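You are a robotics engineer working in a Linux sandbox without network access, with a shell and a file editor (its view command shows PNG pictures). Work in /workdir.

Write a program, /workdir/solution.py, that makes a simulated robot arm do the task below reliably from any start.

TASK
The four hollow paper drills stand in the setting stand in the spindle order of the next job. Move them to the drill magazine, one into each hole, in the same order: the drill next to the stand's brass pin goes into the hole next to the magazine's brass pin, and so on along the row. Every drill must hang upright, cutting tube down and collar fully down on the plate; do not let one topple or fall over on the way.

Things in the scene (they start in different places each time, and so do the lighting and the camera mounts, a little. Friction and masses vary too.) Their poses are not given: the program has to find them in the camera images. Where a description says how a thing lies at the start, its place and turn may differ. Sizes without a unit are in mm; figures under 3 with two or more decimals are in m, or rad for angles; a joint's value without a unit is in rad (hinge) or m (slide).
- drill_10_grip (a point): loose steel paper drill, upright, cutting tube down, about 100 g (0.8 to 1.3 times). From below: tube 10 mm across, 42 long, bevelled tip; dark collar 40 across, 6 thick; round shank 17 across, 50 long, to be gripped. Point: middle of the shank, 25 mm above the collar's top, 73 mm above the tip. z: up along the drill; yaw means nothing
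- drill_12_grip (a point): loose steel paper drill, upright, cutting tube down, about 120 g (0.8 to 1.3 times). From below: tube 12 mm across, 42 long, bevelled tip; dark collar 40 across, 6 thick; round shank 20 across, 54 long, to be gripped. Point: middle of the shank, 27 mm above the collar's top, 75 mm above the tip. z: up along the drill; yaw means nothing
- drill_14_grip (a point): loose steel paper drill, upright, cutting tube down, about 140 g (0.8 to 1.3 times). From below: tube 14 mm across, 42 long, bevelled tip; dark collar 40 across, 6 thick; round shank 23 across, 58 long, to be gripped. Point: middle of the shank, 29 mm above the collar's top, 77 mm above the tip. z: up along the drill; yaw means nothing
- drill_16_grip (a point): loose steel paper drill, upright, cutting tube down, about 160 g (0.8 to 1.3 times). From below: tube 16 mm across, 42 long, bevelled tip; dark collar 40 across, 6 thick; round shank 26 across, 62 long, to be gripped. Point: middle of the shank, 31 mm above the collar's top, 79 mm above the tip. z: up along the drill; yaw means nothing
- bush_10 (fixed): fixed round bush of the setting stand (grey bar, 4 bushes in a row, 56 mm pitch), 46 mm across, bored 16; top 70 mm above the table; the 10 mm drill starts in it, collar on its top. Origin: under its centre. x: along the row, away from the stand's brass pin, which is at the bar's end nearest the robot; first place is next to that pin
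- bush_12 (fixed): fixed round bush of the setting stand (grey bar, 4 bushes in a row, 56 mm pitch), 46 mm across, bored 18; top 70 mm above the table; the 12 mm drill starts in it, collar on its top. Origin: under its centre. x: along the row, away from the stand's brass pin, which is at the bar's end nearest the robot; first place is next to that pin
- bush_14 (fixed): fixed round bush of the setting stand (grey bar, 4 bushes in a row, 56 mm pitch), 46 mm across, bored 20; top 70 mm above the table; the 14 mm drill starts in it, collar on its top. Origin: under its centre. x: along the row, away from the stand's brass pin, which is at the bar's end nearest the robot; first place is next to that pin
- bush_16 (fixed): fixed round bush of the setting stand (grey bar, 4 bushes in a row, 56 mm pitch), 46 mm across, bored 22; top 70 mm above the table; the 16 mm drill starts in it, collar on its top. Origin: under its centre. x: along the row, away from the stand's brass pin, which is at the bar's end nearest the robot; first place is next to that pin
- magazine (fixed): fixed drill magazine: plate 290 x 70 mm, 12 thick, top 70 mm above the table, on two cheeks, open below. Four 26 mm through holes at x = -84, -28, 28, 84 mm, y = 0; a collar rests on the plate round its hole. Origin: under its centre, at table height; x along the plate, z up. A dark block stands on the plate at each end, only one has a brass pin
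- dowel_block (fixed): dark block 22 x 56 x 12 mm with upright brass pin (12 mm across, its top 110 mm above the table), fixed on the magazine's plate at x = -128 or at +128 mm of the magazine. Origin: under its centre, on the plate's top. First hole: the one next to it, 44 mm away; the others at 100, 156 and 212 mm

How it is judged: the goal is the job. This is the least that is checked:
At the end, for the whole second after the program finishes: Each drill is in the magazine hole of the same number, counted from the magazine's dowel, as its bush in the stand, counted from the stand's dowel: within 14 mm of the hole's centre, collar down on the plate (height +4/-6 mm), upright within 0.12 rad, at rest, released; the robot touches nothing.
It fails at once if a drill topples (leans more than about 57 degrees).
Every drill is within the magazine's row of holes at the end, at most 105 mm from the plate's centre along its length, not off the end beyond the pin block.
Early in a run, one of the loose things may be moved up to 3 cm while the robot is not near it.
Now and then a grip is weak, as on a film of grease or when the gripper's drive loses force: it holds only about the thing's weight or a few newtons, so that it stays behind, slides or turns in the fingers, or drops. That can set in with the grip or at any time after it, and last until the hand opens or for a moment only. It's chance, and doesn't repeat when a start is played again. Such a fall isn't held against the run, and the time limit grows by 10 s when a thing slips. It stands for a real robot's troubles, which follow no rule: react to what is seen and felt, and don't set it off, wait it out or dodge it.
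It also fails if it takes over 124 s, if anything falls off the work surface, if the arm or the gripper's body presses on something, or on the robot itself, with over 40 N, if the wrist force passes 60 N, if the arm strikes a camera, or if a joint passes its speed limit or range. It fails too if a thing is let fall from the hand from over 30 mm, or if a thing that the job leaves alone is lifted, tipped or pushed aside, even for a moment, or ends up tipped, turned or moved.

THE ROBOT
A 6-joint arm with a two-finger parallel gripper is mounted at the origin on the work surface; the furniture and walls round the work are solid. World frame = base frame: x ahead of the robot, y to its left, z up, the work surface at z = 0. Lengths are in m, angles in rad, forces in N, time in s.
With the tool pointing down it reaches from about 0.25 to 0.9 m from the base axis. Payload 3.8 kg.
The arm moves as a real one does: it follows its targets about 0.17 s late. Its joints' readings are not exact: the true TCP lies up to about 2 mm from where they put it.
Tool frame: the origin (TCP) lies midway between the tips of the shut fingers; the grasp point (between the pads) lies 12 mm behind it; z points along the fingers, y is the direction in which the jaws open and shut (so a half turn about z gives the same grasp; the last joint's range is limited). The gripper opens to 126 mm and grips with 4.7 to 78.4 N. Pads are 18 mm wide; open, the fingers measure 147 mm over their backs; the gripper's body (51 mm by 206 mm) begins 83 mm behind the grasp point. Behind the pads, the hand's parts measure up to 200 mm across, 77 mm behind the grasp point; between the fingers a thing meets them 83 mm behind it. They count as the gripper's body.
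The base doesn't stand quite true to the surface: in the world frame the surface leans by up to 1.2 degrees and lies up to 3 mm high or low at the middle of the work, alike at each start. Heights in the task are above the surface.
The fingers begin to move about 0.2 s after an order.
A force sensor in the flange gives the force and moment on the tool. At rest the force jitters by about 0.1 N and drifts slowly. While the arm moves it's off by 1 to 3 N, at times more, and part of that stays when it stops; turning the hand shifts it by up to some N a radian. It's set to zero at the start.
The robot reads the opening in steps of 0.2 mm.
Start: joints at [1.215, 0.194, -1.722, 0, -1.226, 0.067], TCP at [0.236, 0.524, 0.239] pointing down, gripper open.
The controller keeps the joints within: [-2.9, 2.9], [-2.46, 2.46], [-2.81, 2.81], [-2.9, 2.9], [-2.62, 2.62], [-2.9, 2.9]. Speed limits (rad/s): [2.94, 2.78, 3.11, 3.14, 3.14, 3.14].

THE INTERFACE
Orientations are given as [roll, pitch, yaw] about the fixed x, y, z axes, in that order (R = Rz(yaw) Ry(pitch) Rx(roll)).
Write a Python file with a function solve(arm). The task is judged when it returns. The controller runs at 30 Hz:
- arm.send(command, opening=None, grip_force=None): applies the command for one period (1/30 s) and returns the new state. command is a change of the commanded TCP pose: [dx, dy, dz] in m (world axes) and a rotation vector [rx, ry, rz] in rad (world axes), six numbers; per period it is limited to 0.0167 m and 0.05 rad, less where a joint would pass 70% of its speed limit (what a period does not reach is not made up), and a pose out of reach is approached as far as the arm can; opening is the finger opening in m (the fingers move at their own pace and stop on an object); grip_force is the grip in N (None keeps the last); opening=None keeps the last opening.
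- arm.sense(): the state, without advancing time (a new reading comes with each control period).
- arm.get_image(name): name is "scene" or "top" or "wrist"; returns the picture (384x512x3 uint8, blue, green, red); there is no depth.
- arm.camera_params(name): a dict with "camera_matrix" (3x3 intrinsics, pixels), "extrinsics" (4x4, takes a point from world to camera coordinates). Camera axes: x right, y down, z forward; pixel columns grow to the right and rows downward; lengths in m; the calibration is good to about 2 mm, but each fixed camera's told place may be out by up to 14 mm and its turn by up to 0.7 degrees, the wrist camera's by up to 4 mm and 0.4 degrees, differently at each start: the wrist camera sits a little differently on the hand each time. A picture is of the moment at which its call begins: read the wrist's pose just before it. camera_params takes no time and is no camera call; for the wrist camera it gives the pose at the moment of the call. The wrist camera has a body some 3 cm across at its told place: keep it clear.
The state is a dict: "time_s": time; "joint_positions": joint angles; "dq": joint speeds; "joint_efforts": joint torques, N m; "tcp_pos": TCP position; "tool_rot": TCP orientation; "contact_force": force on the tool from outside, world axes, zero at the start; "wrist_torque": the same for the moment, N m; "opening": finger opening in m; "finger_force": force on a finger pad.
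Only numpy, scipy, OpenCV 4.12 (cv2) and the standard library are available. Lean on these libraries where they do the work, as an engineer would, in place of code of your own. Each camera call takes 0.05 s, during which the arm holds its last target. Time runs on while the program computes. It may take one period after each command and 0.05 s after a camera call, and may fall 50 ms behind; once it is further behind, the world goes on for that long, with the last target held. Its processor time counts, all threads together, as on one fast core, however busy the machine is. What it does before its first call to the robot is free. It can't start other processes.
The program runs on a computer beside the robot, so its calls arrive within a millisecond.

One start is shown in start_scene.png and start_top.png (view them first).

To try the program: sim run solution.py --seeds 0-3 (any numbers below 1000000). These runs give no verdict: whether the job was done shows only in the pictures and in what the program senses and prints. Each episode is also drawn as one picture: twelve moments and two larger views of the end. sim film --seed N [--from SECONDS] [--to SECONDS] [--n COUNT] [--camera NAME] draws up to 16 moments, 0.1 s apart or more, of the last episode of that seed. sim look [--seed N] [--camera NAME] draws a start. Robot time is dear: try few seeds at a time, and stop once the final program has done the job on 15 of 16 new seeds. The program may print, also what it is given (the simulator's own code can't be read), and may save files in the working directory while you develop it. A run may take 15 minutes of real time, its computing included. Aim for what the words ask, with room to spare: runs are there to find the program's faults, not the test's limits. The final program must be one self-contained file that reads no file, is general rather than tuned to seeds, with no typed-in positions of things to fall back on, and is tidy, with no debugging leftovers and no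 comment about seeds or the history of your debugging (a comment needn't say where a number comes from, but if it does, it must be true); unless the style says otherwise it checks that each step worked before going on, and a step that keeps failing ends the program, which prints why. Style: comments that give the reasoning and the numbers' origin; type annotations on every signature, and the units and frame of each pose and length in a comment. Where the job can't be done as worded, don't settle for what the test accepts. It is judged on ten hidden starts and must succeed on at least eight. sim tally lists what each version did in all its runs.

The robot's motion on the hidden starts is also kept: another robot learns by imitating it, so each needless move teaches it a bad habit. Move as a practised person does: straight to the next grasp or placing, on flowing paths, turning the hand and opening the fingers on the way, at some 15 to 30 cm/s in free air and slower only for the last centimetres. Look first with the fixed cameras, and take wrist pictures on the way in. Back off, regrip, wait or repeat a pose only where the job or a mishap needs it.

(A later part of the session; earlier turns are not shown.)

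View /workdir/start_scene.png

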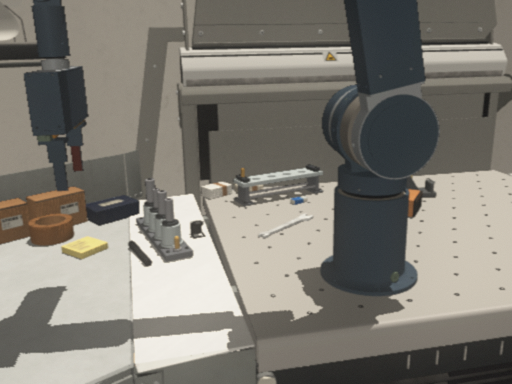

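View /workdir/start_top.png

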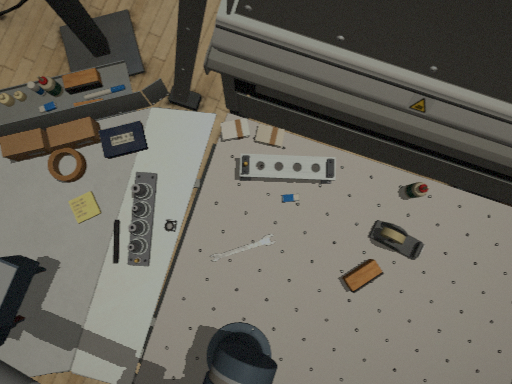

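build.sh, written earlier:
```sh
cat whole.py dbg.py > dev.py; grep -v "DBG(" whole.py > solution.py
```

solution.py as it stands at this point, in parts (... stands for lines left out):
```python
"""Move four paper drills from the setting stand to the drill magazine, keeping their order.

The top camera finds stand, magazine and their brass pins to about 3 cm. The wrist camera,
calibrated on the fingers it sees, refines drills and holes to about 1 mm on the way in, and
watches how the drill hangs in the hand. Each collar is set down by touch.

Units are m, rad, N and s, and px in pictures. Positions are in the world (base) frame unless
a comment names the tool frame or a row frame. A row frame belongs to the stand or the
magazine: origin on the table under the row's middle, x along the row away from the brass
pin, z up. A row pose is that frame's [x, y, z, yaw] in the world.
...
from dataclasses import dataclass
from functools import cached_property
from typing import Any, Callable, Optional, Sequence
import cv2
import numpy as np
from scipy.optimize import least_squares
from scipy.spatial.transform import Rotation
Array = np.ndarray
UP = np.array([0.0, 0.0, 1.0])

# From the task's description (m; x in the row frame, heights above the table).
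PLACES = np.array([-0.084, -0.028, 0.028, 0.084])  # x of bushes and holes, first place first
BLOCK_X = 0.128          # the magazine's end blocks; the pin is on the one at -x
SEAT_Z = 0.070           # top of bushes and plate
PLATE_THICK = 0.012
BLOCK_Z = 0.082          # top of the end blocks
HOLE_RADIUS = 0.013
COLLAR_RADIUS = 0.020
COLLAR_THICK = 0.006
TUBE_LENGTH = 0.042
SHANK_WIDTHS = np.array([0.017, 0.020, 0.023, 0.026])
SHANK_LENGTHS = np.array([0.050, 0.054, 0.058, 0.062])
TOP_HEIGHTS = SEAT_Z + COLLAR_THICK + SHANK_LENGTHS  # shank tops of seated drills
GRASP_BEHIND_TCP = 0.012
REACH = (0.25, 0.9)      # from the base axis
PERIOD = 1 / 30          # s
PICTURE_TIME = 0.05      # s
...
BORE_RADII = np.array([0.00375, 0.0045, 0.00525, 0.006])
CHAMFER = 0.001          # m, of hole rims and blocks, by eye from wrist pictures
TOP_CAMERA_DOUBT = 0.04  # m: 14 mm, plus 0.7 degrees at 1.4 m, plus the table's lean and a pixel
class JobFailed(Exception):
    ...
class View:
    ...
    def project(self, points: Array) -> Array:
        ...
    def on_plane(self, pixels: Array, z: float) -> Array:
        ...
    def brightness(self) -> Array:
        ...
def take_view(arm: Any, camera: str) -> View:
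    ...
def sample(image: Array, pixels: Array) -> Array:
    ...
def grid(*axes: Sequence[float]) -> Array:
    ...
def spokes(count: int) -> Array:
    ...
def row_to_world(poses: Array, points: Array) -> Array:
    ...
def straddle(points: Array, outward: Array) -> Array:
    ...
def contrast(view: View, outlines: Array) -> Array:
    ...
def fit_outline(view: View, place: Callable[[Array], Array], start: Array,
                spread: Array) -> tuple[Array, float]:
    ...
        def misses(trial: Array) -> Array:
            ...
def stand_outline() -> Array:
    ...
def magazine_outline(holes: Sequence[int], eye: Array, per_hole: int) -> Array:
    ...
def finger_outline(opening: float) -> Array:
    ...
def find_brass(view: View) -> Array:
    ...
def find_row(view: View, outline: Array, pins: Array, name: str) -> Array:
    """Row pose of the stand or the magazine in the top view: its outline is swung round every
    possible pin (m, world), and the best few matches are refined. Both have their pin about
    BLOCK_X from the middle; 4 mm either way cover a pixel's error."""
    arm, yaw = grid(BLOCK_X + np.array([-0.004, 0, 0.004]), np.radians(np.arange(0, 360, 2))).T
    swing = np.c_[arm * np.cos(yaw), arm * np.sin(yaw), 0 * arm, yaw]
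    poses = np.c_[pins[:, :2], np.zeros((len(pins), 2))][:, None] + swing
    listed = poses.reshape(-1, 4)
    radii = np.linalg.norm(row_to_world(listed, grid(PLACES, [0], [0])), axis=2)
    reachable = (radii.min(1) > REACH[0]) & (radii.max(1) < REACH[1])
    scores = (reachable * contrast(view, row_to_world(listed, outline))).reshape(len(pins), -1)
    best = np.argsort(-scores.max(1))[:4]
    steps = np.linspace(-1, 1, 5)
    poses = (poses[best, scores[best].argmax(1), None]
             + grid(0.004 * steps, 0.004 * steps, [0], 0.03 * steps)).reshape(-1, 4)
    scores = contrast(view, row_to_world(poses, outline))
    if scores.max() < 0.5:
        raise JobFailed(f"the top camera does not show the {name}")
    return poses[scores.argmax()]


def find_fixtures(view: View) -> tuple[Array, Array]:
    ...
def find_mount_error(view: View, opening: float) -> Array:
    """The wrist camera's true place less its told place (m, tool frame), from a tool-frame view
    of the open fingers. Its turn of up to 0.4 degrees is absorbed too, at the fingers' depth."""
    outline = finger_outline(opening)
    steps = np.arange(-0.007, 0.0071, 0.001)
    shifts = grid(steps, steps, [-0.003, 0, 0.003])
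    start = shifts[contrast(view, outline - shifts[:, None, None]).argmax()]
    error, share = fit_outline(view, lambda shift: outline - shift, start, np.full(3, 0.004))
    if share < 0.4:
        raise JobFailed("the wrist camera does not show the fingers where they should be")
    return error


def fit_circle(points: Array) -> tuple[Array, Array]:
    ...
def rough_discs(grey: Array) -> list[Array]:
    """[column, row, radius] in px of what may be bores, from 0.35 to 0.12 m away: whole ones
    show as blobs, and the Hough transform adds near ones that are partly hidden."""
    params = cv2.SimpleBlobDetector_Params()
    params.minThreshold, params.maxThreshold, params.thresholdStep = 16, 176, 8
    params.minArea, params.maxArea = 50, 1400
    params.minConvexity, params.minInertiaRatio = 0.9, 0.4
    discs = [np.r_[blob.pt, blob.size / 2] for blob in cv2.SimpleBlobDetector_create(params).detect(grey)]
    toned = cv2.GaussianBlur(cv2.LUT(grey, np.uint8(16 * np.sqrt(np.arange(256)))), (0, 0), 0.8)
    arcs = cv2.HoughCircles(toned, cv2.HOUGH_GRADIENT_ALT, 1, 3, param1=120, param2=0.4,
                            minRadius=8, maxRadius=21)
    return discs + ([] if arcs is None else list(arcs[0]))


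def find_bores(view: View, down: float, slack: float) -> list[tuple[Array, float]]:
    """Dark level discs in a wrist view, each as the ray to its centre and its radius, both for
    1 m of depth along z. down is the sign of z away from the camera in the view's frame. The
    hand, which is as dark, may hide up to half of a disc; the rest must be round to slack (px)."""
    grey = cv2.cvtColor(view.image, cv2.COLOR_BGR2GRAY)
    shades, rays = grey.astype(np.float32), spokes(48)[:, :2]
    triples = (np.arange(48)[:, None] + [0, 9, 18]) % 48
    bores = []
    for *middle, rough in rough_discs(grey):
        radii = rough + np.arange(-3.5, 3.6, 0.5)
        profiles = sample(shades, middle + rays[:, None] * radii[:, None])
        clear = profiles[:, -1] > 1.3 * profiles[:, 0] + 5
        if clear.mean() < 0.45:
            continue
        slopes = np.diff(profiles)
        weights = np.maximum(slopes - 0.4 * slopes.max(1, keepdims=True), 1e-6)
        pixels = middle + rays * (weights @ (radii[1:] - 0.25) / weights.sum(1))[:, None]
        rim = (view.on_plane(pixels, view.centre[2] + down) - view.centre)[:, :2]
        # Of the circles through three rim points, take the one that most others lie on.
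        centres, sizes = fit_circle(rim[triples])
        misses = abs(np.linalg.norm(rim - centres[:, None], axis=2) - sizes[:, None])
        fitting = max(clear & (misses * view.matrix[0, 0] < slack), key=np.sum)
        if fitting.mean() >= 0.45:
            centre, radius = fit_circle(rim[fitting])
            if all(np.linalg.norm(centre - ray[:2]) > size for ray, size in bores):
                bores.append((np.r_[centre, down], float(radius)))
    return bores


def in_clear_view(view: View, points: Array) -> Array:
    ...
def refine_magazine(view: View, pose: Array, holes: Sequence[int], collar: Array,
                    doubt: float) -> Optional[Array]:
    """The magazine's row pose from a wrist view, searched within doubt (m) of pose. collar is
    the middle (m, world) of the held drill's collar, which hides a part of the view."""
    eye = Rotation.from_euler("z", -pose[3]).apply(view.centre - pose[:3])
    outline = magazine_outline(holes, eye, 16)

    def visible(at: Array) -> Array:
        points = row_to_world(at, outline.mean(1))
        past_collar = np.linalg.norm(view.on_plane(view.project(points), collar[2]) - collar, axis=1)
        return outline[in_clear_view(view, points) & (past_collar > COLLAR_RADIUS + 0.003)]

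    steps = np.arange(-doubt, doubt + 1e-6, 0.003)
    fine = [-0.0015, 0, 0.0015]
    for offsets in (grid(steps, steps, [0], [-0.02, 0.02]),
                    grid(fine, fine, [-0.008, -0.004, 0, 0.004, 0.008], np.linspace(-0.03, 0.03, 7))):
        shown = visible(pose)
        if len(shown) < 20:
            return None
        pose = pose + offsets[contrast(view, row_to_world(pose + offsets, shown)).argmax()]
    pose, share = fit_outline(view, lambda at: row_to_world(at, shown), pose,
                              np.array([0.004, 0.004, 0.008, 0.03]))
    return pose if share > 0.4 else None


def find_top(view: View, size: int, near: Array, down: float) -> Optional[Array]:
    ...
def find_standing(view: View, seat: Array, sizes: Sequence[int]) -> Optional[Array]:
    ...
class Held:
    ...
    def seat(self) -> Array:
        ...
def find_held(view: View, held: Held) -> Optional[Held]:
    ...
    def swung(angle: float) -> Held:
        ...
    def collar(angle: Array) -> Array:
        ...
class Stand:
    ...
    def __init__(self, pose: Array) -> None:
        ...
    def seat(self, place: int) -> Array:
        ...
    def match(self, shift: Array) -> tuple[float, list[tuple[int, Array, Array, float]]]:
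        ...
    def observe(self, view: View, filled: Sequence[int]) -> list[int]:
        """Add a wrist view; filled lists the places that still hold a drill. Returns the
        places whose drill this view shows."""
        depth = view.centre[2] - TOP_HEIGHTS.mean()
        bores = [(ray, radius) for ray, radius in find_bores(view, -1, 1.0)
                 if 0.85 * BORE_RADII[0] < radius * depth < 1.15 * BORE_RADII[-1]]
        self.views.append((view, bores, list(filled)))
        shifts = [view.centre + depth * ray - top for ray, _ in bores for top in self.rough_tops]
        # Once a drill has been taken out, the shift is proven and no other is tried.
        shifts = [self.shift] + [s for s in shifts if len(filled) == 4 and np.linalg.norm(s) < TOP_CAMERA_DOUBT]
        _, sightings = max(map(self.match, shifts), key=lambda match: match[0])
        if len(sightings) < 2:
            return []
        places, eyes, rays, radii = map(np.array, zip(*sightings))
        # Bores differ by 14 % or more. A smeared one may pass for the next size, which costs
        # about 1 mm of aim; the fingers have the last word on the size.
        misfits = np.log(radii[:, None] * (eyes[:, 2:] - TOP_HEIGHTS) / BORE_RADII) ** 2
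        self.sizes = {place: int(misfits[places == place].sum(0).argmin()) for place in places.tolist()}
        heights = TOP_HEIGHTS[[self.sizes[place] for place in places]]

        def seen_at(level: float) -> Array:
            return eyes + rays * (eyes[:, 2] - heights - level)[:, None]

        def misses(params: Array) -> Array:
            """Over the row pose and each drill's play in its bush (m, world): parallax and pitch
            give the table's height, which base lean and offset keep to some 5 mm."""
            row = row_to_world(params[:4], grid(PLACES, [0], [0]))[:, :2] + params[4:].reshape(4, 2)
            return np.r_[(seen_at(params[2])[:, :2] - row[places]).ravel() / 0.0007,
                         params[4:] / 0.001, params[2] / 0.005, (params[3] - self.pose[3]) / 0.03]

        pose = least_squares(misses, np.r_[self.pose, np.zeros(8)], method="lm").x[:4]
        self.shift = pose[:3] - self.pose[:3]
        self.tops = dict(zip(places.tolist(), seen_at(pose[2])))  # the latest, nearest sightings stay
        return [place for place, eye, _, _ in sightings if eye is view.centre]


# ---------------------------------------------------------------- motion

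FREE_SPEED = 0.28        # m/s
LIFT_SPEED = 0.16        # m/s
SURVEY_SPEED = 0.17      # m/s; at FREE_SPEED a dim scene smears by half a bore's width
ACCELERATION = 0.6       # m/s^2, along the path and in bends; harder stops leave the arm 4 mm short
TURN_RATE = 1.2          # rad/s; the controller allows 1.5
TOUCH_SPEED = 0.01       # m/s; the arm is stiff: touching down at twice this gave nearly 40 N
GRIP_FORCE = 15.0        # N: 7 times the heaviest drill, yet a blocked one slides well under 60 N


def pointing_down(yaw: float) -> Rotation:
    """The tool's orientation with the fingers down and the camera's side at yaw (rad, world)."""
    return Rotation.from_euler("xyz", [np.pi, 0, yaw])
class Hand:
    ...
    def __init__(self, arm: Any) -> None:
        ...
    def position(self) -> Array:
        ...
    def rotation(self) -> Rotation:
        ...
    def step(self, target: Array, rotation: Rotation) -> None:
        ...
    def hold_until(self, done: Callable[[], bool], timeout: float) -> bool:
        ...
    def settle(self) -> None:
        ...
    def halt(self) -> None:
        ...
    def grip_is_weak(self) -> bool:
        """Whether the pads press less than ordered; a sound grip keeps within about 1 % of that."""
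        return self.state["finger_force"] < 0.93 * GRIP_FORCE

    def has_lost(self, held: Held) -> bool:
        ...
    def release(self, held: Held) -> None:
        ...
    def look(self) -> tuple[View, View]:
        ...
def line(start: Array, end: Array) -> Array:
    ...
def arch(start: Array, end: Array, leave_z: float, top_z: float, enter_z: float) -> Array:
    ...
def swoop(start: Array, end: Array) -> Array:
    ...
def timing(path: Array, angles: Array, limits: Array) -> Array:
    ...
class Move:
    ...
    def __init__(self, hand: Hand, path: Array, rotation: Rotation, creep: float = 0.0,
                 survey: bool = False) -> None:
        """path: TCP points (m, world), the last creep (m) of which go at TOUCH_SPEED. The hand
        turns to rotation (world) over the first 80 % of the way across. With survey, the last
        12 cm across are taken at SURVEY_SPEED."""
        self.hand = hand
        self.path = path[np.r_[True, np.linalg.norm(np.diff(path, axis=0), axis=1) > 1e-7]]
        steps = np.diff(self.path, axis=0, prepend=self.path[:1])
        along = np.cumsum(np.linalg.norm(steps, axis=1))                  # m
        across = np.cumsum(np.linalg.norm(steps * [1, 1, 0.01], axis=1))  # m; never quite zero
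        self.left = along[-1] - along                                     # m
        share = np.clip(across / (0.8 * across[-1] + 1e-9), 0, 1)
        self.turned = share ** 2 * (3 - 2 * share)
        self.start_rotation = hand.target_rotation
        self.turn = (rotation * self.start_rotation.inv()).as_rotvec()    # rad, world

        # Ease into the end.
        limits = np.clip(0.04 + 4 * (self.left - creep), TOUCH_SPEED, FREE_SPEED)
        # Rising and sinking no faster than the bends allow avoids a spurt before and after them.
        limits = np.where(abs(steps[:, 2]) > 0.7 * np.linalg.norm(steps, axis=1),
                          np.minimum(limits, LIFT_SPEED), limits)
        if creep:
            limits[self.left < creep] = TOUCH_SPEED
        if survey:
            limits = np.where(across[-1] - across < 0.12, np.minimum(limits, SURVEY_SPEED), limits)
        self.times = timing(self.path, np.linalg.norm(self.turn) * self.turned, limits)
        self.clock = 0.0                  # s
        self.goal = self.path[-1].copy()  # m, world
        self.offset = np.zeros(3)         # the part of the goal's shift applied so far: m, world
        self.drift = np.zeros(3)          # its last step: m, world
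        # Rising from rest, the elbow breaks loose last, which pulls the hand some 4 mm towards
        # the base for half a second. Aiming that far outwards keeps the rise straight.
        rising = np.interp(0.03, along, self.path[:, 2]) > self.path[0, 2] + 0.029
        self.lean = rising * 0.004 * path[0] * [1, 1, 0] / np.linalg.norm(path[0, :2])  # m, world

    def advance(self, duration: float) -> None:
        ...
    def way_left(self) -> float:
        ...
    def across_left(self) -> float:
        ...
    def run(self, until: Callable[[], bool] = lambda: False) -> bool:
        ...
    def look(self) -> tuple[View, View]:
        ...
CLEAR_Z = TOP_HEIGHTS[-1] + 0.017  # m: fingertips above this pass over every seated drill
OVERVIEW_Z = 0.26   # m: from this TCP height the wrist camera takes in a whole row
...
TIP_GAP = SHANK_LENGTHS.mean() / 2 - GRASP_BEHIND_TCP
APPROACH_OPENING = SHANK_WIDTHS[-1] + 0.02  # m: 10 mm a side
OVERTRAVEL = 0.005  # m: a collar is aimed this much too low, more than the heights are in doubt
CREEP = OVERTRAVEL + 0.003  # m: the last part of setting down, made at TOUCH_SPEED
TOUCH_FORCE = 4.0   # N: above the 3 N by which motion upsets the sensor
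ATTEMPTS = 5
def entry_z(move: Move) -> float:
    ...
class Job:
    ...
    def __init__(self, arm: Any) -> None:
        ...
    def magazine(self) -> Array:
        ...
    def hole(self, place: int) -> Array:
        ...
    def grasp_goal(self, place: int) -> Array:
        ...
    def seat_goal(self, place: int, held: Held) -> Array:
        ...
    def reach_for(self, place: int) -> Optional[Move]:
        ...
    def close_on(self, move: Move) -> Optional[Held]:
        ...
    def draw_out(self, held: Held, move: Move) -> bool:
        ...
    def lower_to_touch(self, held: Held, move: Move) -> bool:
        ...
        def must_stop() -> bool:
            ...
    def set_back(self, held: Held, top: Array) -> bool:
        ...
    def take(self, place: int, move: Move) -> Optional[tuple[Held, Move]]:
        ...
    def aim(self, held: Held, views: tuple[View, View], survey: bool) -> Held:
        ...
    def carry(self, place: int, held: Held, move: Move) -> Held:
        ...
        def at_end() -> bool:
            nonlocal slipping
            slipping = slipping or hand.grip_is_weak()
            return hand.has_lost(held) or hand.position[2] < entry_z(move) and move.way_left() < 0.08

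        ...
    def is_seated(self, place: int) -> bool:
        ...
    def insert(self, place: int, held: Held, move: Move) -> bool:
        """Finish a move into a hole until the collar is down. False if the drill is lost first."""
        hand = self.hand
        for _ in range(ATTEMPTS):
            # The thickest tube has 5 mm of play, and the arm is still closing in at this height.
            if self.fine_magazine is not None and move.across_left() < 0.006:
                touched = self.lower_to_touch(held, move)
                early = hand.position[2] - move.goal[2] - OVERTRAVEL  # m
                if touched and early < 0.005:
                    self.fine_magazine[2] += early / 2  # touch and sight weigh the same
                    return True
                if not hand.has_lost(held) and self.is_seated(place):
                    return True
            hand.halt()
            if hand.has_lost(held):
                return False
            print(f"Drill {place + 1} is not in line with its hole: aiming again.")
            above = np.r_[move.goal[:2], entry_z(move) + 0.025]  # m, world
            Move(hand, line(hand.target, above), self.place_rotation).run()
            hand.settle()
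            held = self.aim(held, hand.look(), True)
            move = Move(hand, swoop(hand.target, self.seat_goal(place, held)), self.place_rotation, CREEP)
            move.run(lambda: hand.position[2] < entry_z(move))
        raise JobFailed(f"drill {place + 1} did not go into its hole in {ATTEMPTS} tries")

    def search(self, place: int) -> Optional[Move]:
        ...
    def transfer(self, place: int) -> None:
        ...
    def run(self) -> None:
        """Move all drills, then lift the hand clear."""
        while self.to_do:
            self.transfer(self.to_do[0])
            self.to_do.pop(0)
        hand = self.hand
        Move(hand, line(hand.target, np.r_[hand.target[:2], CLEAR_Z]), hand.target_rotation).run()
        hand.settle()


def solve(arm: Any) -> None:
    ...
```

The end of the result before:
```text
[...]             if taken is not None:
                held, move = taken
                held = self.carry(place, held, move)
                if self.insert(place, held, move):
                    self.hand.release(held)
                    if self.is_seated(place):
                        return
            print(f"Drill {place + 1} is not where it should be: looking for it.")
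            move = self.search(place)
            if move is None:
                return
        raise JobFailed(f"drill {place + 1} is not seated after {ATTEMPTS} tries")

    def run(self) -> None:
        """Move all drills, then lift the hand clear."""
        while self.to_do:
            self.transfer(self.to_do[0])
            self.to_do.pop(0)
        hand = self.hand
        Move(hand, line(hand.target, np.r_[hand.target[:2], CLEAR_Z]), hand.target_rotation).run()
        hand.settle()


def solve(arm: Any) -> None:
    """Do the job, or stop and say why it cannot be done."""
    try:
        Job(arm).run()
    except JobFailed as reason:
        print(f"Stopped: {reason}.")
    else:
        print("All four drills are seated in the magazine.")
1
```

```bash
cd /workdir; python3 - <<'E'
s=open('whole.py').read()
def R(a,b):
    global s
    assert a in s,a
    s=s.replace(a,b)
R("PLATE_THICK = 0.012\n","")
R("to about 1 mm on the way in","to 1 or 2 mm on the way in")
R("touching down at twice this gave nearly 40 N","a touch at twice this speed reaches 30 to 40 N")
R("Aiming that far outwards keeps the rise straight.","Aiming that far outwards about halves the swerve.")
R("a sound grip keeps within about 1 % of that","a sound grip keeps within a few per cent")
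R("""        # Once a drill has been taken out, the shift is proven and no other is tried.
        shifts = [self.shift] + [s for s in shifts if len(filled) == 4 and np.linalg.norm(s) < TOP_CAMERA_DOUBT]
        _, sightings = max(map(self.match, shifts),""","""        # Once a drill has been taken out, the shift is proven and no other is tried.
        shifts = [s for s in shifts if len(filled) == 4 and np.linalg.norm(s) < TOP_CAMERA_DOUBT]
        _, sightings = max(map(self.match, [self.shift] + shifts),""")
R("""    arm, yaw = grid(""","""    span, yaw = grid(""");R("np.c_[arm * np.cos(yaw), arm * np.sin(yaw), 0 * arm, yaw]","np.c_[span * np.cos(yaw), span * np.sin(yaw), 0 * span, yaw]")
R("    if scores.max() < 0.5:\n","    if scores.max() < 0.5:  # a true match scores 0.7 or more\n")
R("    if share < 0.4:\n","    if share < 0.4:  # half of what a good fit reaches\n")
R("    return pose if share > 0.4 else None\n","    return pose if share > 0.4 else None  # even a smeared picture reaches about 0.5\n")
R("""            self.transfer(self.to_do[0])
            self.to_do.pop(0)
""","""            self.transfer(self.to_do[0])
            print(f"Drill {self.to_do.pop(0) + 1}, counted from the pin, is seated.")
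""")
R("""            if self.fine_magazine is not None and move.across_left() < 0.006:
                touched""","""            if self.fine_magazine is not None and move.across_left() < 0.006:
                touched""")
R("""                if not hand.has_lost(held) and self.is_seated(place):""","""                # No touch, or an early one: a weak grip, a drill that has slid, or a tip on the plate.
                if not hand.has_lost(held) and self.is_seated(place):""")
R("return hand.has_lost(held) or hand.position[2] < entry_z(move) and move.way_left() < 0.08","return hand.has_lost(held) or (hand.position[2] < entry_z(move) and move.way_left() < 0.08)")
R("    params.minArea, params.maxArea = 50, 1400\n","    params.minArea, params.maxArea = 50, 1400  # radii of 4 to 21 px\n")
R("        clear = profiles[:, -1] > 1.3 * profiles[:, 0] + 5\n","        clear = profiles[:, -1] > 1.3 * profiles[:, 0] + 5  # the steel is about twice as bright or more\n")
open('whole.py','w').write(s)
E
sh build.sh; grep -c DBG solution.py; sim run solution.py --seeds 200-203; sim run solution.py --seeds 204-207
cat > ends.py <<'E'
import sys,glob,cv2,numpy as np
I=[cv2.putText(cv2.resize(cv2.imread(sorted(glob.glob(f'pics/film_*_{s}.png'))[-1])[675:],(1000,375),interpolation=cv2.INTER_AREA),str(s),(10,360),0,1,(0,255,0),2) for s in range(int(sys.argv[1]),int(sys.argv[2])+1)]
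cv2.imwrite('m.png',np.vstack([np.hstack(I[i:i+2]) for i in range(0,len(I),2)]))
E
python3 ends.py 200 207
```

View /workdir/m.png

```text
0
seed 200: ran (33.8 s)
  peaks (forces smoothed over 0.04 s; joint_speed as a share of its limit): {'wrist_N': 25.93, 'joint_speed': 0.25}
  printed:
    Drill 4, counted from the pin, is seated.
    Drill 3, counted from the pin, is seated.
    Drill 2, counted from the pin, is seated.
    Drill 1, counted from the pin, is seated.
    All four drills are seated in the magazine.
seed 201: ran (32.82 s)
  peaks (forces smoothed over 0.04 s; joint_speed as a share of its limit): {'wrist_N': 24.98, 'joint_speed': 0.28}
  printed:
    Drill 1, counted from the pin, is seated.
    Drill 2, counted from the pin, is seated.
    Drill 3, counted from the pin, is seated.
    Drill 4, counted from the pin, is seated.
    All four drills are seated in the magazine.
seed 202: ran (35.1 s)
  peaks (forces smoothed over 0.04 s; joint_speed as a share of its limit): {'wrist_N': 21.19, 'joint_speed': 0.23}
  printed:
    Drill 4, counted from the pin, is seated.
    Drill 3, counted from the pin, is seated.
    Drill 2, counted from the pin, is seated.
    Drill 1, counted from the pin, is seated.
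    All four drills are seated in the magazine.
seed 203: ran (32.0 s)
  peaks (forces smoothed over 0.04 s; joint_speed as a share of its limit): {'wrist_N': 26.54, 'joint_speed': 0.26}
  printed:
    Drill 4, counted from the pin, is seated.
    Drill 3, counted from the pin, is seated.
    Drill 2, counted from the pin, is seated.
    Drill 1, counted from the pin, is seated.
    All four drills are seated in the magazine.
seed 200 drawn, picture: /workdir/pics/film_28_200.png
seed 201 drawn, picture: /workdir/pics/film_28_201.png
seed 202 drawn, picture: /workdir/pics/film_28_202.png
seed 203 drawn, picture: /workdir/pics/film_28_203.png
4 run
seed 204: ran (32.5 s, 0.05 s of it while the program computed)
  peaks (forces smoothed over 0.04 s; joint_speed as a share of its limit): {'wrist_N': 18.59, 'joint_speed': 0.32}
  printed:
    Drill 4, counted from the pin, is seated.
    Drill 3, counted from the pin, is seated.
    Drill 2, counted from the pin, is seated.
    Drill 1, counted from the pin, is seated.
    All four drills are seated in the magazine.
seed 205: ran (32.78 s)
  peaks (forces smoothed over 0.04 s; joint_speed as a share of its limit): {'wrist_N': 26.41, 'joint_speed': 0.29}
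  printed:
    Drill 1, counted from the pin, is seated.
    Drill 2, counted from the pin, is seated.
    Drill 3, counted from the pin, is seated.
    Drill 4, counted from the pin, is seated.
    All four drills are seated in the magazine.
seed 206: ran (35.1 s, 0.05 s of it while the program computed)
  peaks (forces smoothed over 0.04 s; joint_speed as a share of its limit): {'wrist_N': 15.27, 'joint_speed': 0.29}
  printed:
    Drill 4, counted from the pin, is seated.
    Drill 3, counted from the pin, is seated.
    Drill 2, counted from the pin, is seated.
    Drill 1, counted from the pin, is seated.
    All four drills are seated in the magazine.
seed 207: ran (33.35 s)
  peaks (forces smoothed over 0.04 s; joint_speed as a share of its limit): {'wrist_N': 21.96, 'joint_speed': 0.24}
  printed:
    Drill 4, counted from the pin, is seated.
    Drill 3, counted from the pin, is seated.
    Drill 2, counted from the pin, is seated.
    Drill 1, counted from the pin, is seated.
    All four drills are seated in the magazine.
seed 204 drawn, picture: /workdir/pics/film_32_204.png
seed 205 drawn, picture: /workdir/pics/film_32_205.png
seed 206 drawn, picture: /workdir/pics/film_32_206.png
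seed 207 drawn, picture: /workdir/pics/film_32_207.png
4 run
```

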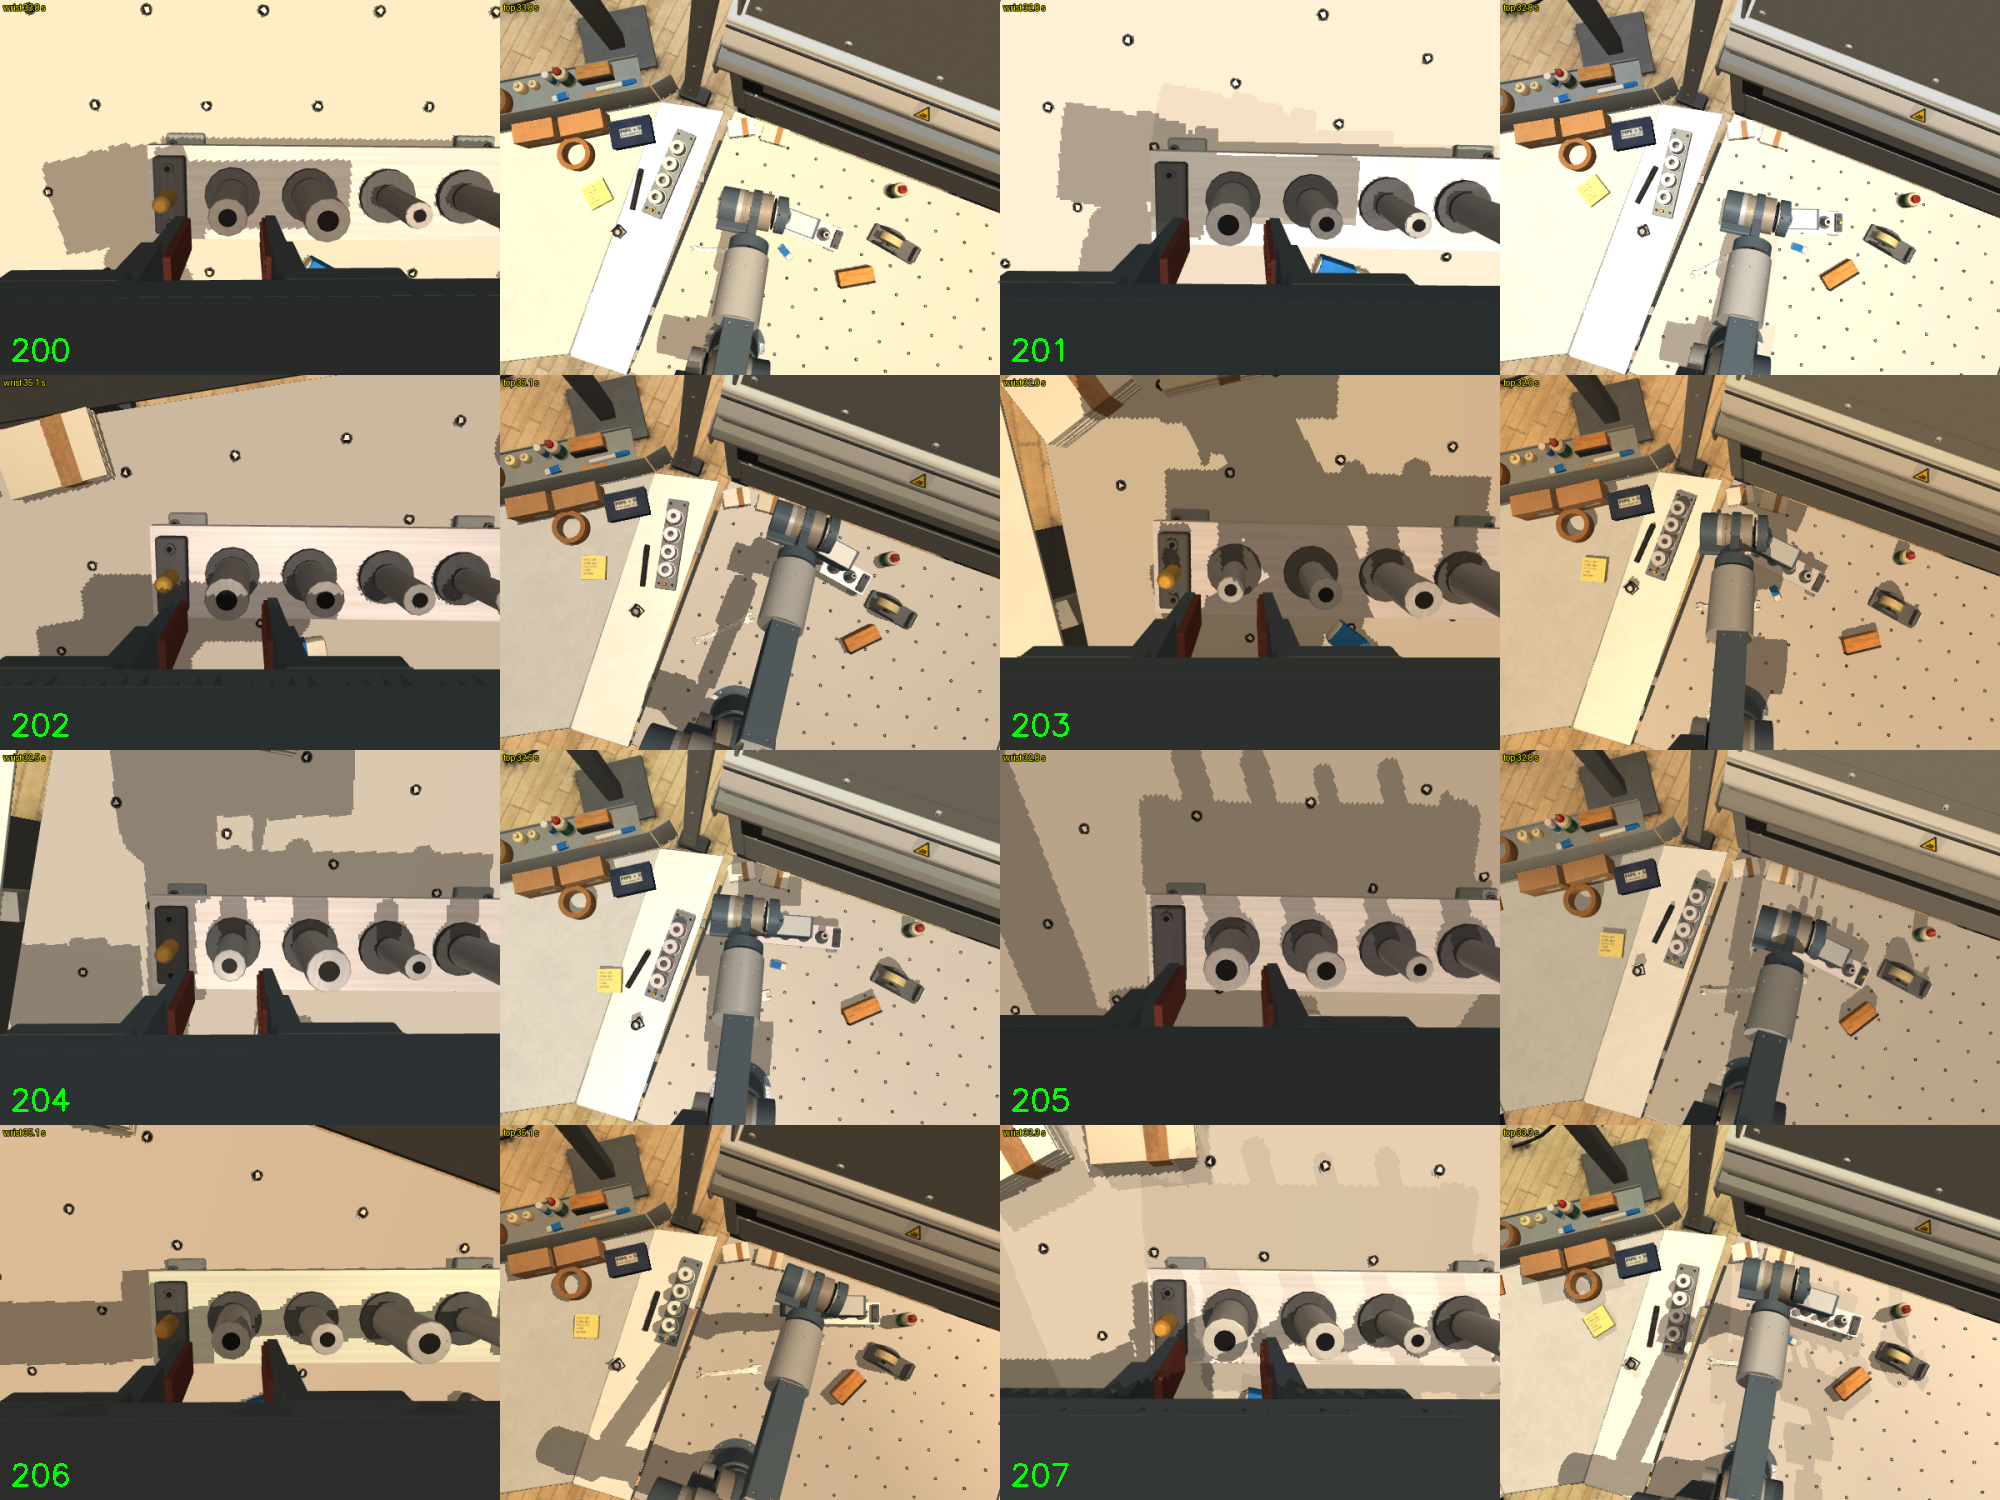

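```bash
cd /workdir; (sim run solution.py --seeds 208-211; sim run solution.py --seeds 212-215) | sed 's/, counted from the pin, is seated\.//' | awk '/^ +Drill [0-9]$/{printf "%s",$0;next}1'; python3 ends.py 208 215; sim tally
```

View /workdir/m.png

```text
seed 208: ran (33.25 s)
  peaks (forces smoothed over 0.04 s; joint_speed as a share of its limit): {'wrist_N': 19.24, 'joint_speed': 0.31}
  printed:
    Drill 1    Drill 2    Drill 3    Drill 4    All four drills are seated in the magazine.
seed 209: ran (34.02 s)
  peaks (forces smoothed over 0.04 s; joint_speed as a share of its limit): {'wrist_N': 17.4, 'joint_speed': 0.3}
  printed:
    Drill 4    Drill 3    Drill 2    Drill 1    All four drills are seated in the magazine.
seed 210: ran (33.02 s)
  peaks (forces smoothed over 0.04 s; joint_speed as a share of its limit): {'wrist_N': 31.13, 'joint_speed': 0.28}
  printed:
    Drill 1    Drill 2    Drill 3    Drill 4    All four drills are seated in the magazine.
seed 211: ran (36.88 s)
  peaks (forces smoothed over 0.04 s; joint_speed as a share of its limit): {'wrist_N': 19.78, 'joint_speed': 0.28}
  printed:
    Drill 4    Drill 3    Drill 2    Weak grip on drill 1: gripping it anew.
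    Drill 1    All four drills are seated in the magazine.
seed 208 drawn, picture: /workdir/pics/film_36_208.png
seed 209 drawn, picture: /workdir/pics/film_36_209.png
seed 210 drawn, picture: /workdir/pics/film_36_210.png
seed 211 drawn, picture: /workdir/pics/film_36_211.png
4 run
seed 212: ran (33.57 s, 0.05 s of it while the program computed)
  peaks (forces smoothed over 0.04 s; joint_speed as a share of its limit): {'wrist_N': 25.06, 'joint_speed': 0.29}
  printed:
    Drill 1    Drill 2    Drill 3    Weak grip on drill 4: gripping it anew.
    Drill 4    All four drills are seated in the magazine.
seed 213: ran (36.13 s)
  peaks (forces smoothed over 0.04 s; joint_speed as a share of its limit): {'wrist_N': 21.58, 'joint_speed': 0.32}
  printed:
    Drill 4    Drill 3    Drill 2    Weak grip on drill 1: gripping it anew.
    Drill 1    All four drills are seated in the magazine.
seed 214: ran (34.8 s)
  peaks (forces smoothed over 0.04 s; joint_speed as a share of its limit): {'wrist_N': 19.73, 'joint_speed': 0.3}
  printed:
    Drill 1    Drill 2    Drill 3    Drill 4    All four drills are seated in the magazine.
seed 215: ran (31.33 s, 0.05 s of it while the program computed)
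  peaks (forces smoothed over 0.04 s; joint_speed as a share of its limit): {'wrist_N': 23.18, 'joint_speed': 0.23}
  printed:
    Drill 4    Drill 3    Drill 2    Drill 1    All four drills are seated in the magazine.
seed 212 drawn, picture: /workdir/pics/film_40_212.png
seed 213 drawn, picture: /workdir/pics/film_40_213.png
seed 214 drawn, picture: /workdir/pics/film_40_214.png
seed 215 drawn, picture: /workdir/pics/film_40_215.png
4 run
version 1, probe0.py: 2 runs, on seeds 0-1; peak wrist force 0 N, highest fall 0 mm, largest shift of a thing to be left alone 0 mm
version 2, probe1.py: 2 runs, on seeds 1,20; peak wrist force 2 N, highest fall 0 mm, largest shift of a thing to be left alone 0 mm
version 3, dev.py: 1 runs, on seeds 4; peak wrist force 37 N, highest fall 0 mm, largest shift of a thing to be left alone 0 mm
version 4, dev.py: 2 runs, on seeds 5-6; peak wrist force 16 N, highest fall 0 mm, largest shift of a thing to be left alone 0 mm
version 5, dev.py: 3 runs, on seeds 7-9; peak wrist force 17 N, highest fall 0 mm, largest shift of a thing to be left alone 0 mm
version 6, dev.py: 6 runs, on seeds 10-15; peak wrist force 39 N, highest fall 0 mm, largest shift of a thing to be left alone 0 mm
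version 7, drop_probe.py: 2 runs, on seeds 20-21; peak wrist force 3 N, highest fall 124 mm, largest shift of a thing to be left alone 0 mm
version 8, dev.py: 2 runs, on seeds 11,15; peak wrist force 29 N, highest fall 0 mm, largest shift of a thing to be left alone 0 mm
version 9, dev.py: 3 runs, on seeds 3,9,11; peak wrist force 26 N, highest fall 0 mm, largest shift of a thing to be left alone 0 mm
version 10, fault_probe.py: 1 runs, on seeds 22; peak wrist force 30 N, highest fall 12 mm, largest shift of a thing to be left alone 0 mm
version 11, solution.py as it stands: 16 runs, on seeds 200-215; peak wrist force 31 N, highest fall 0 mm, largest shift of a thing to be left alone 0 mm
```

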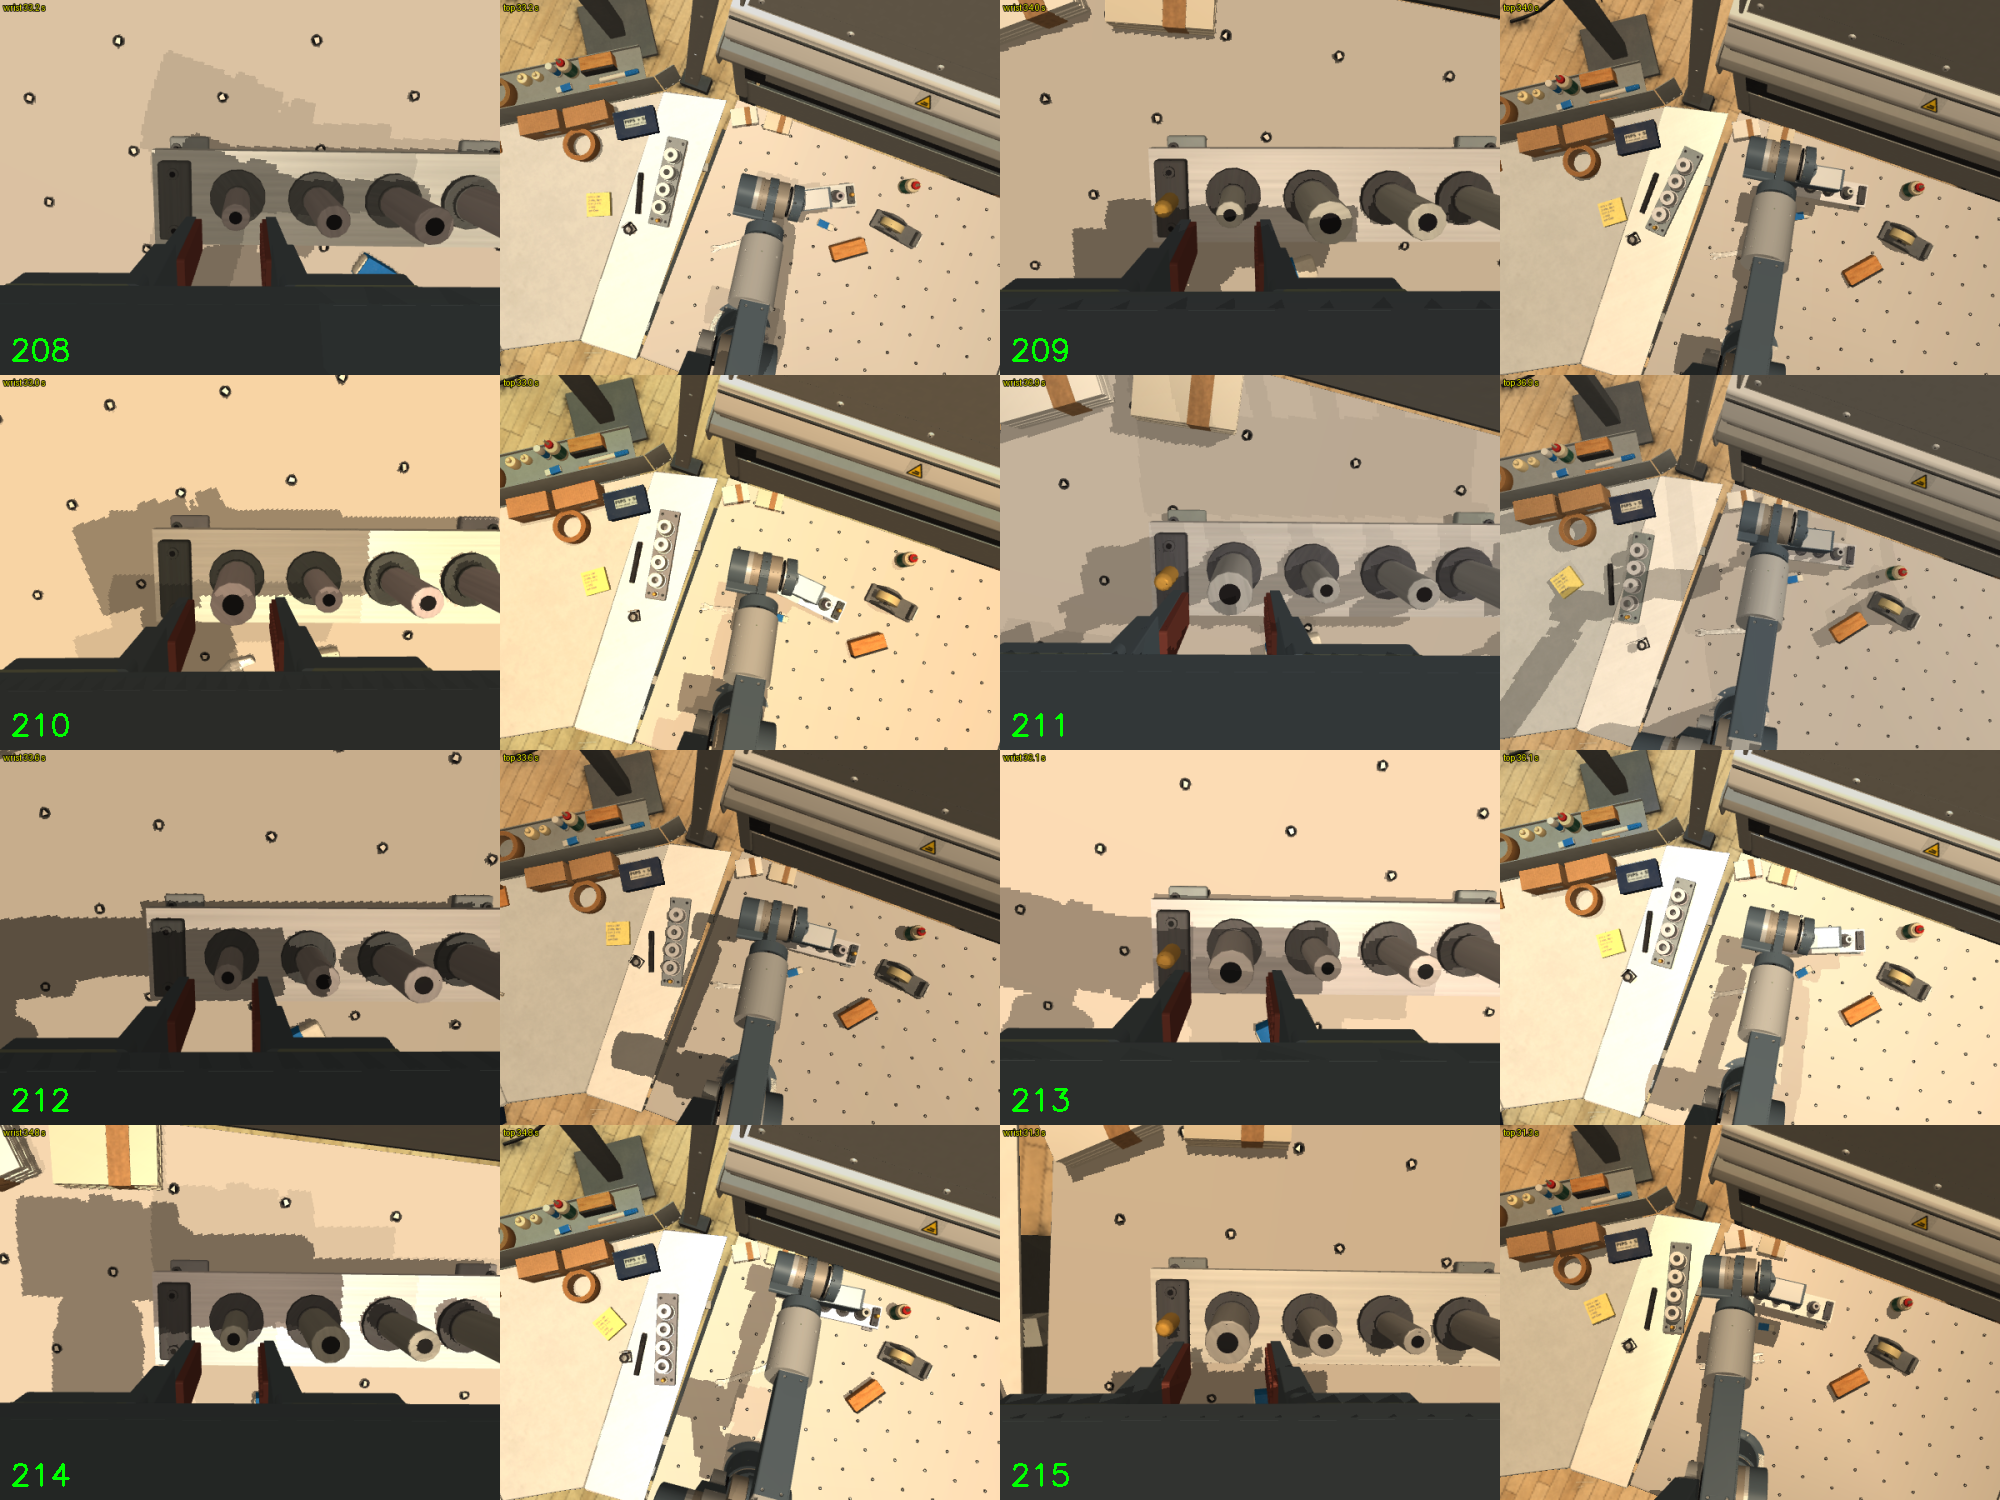

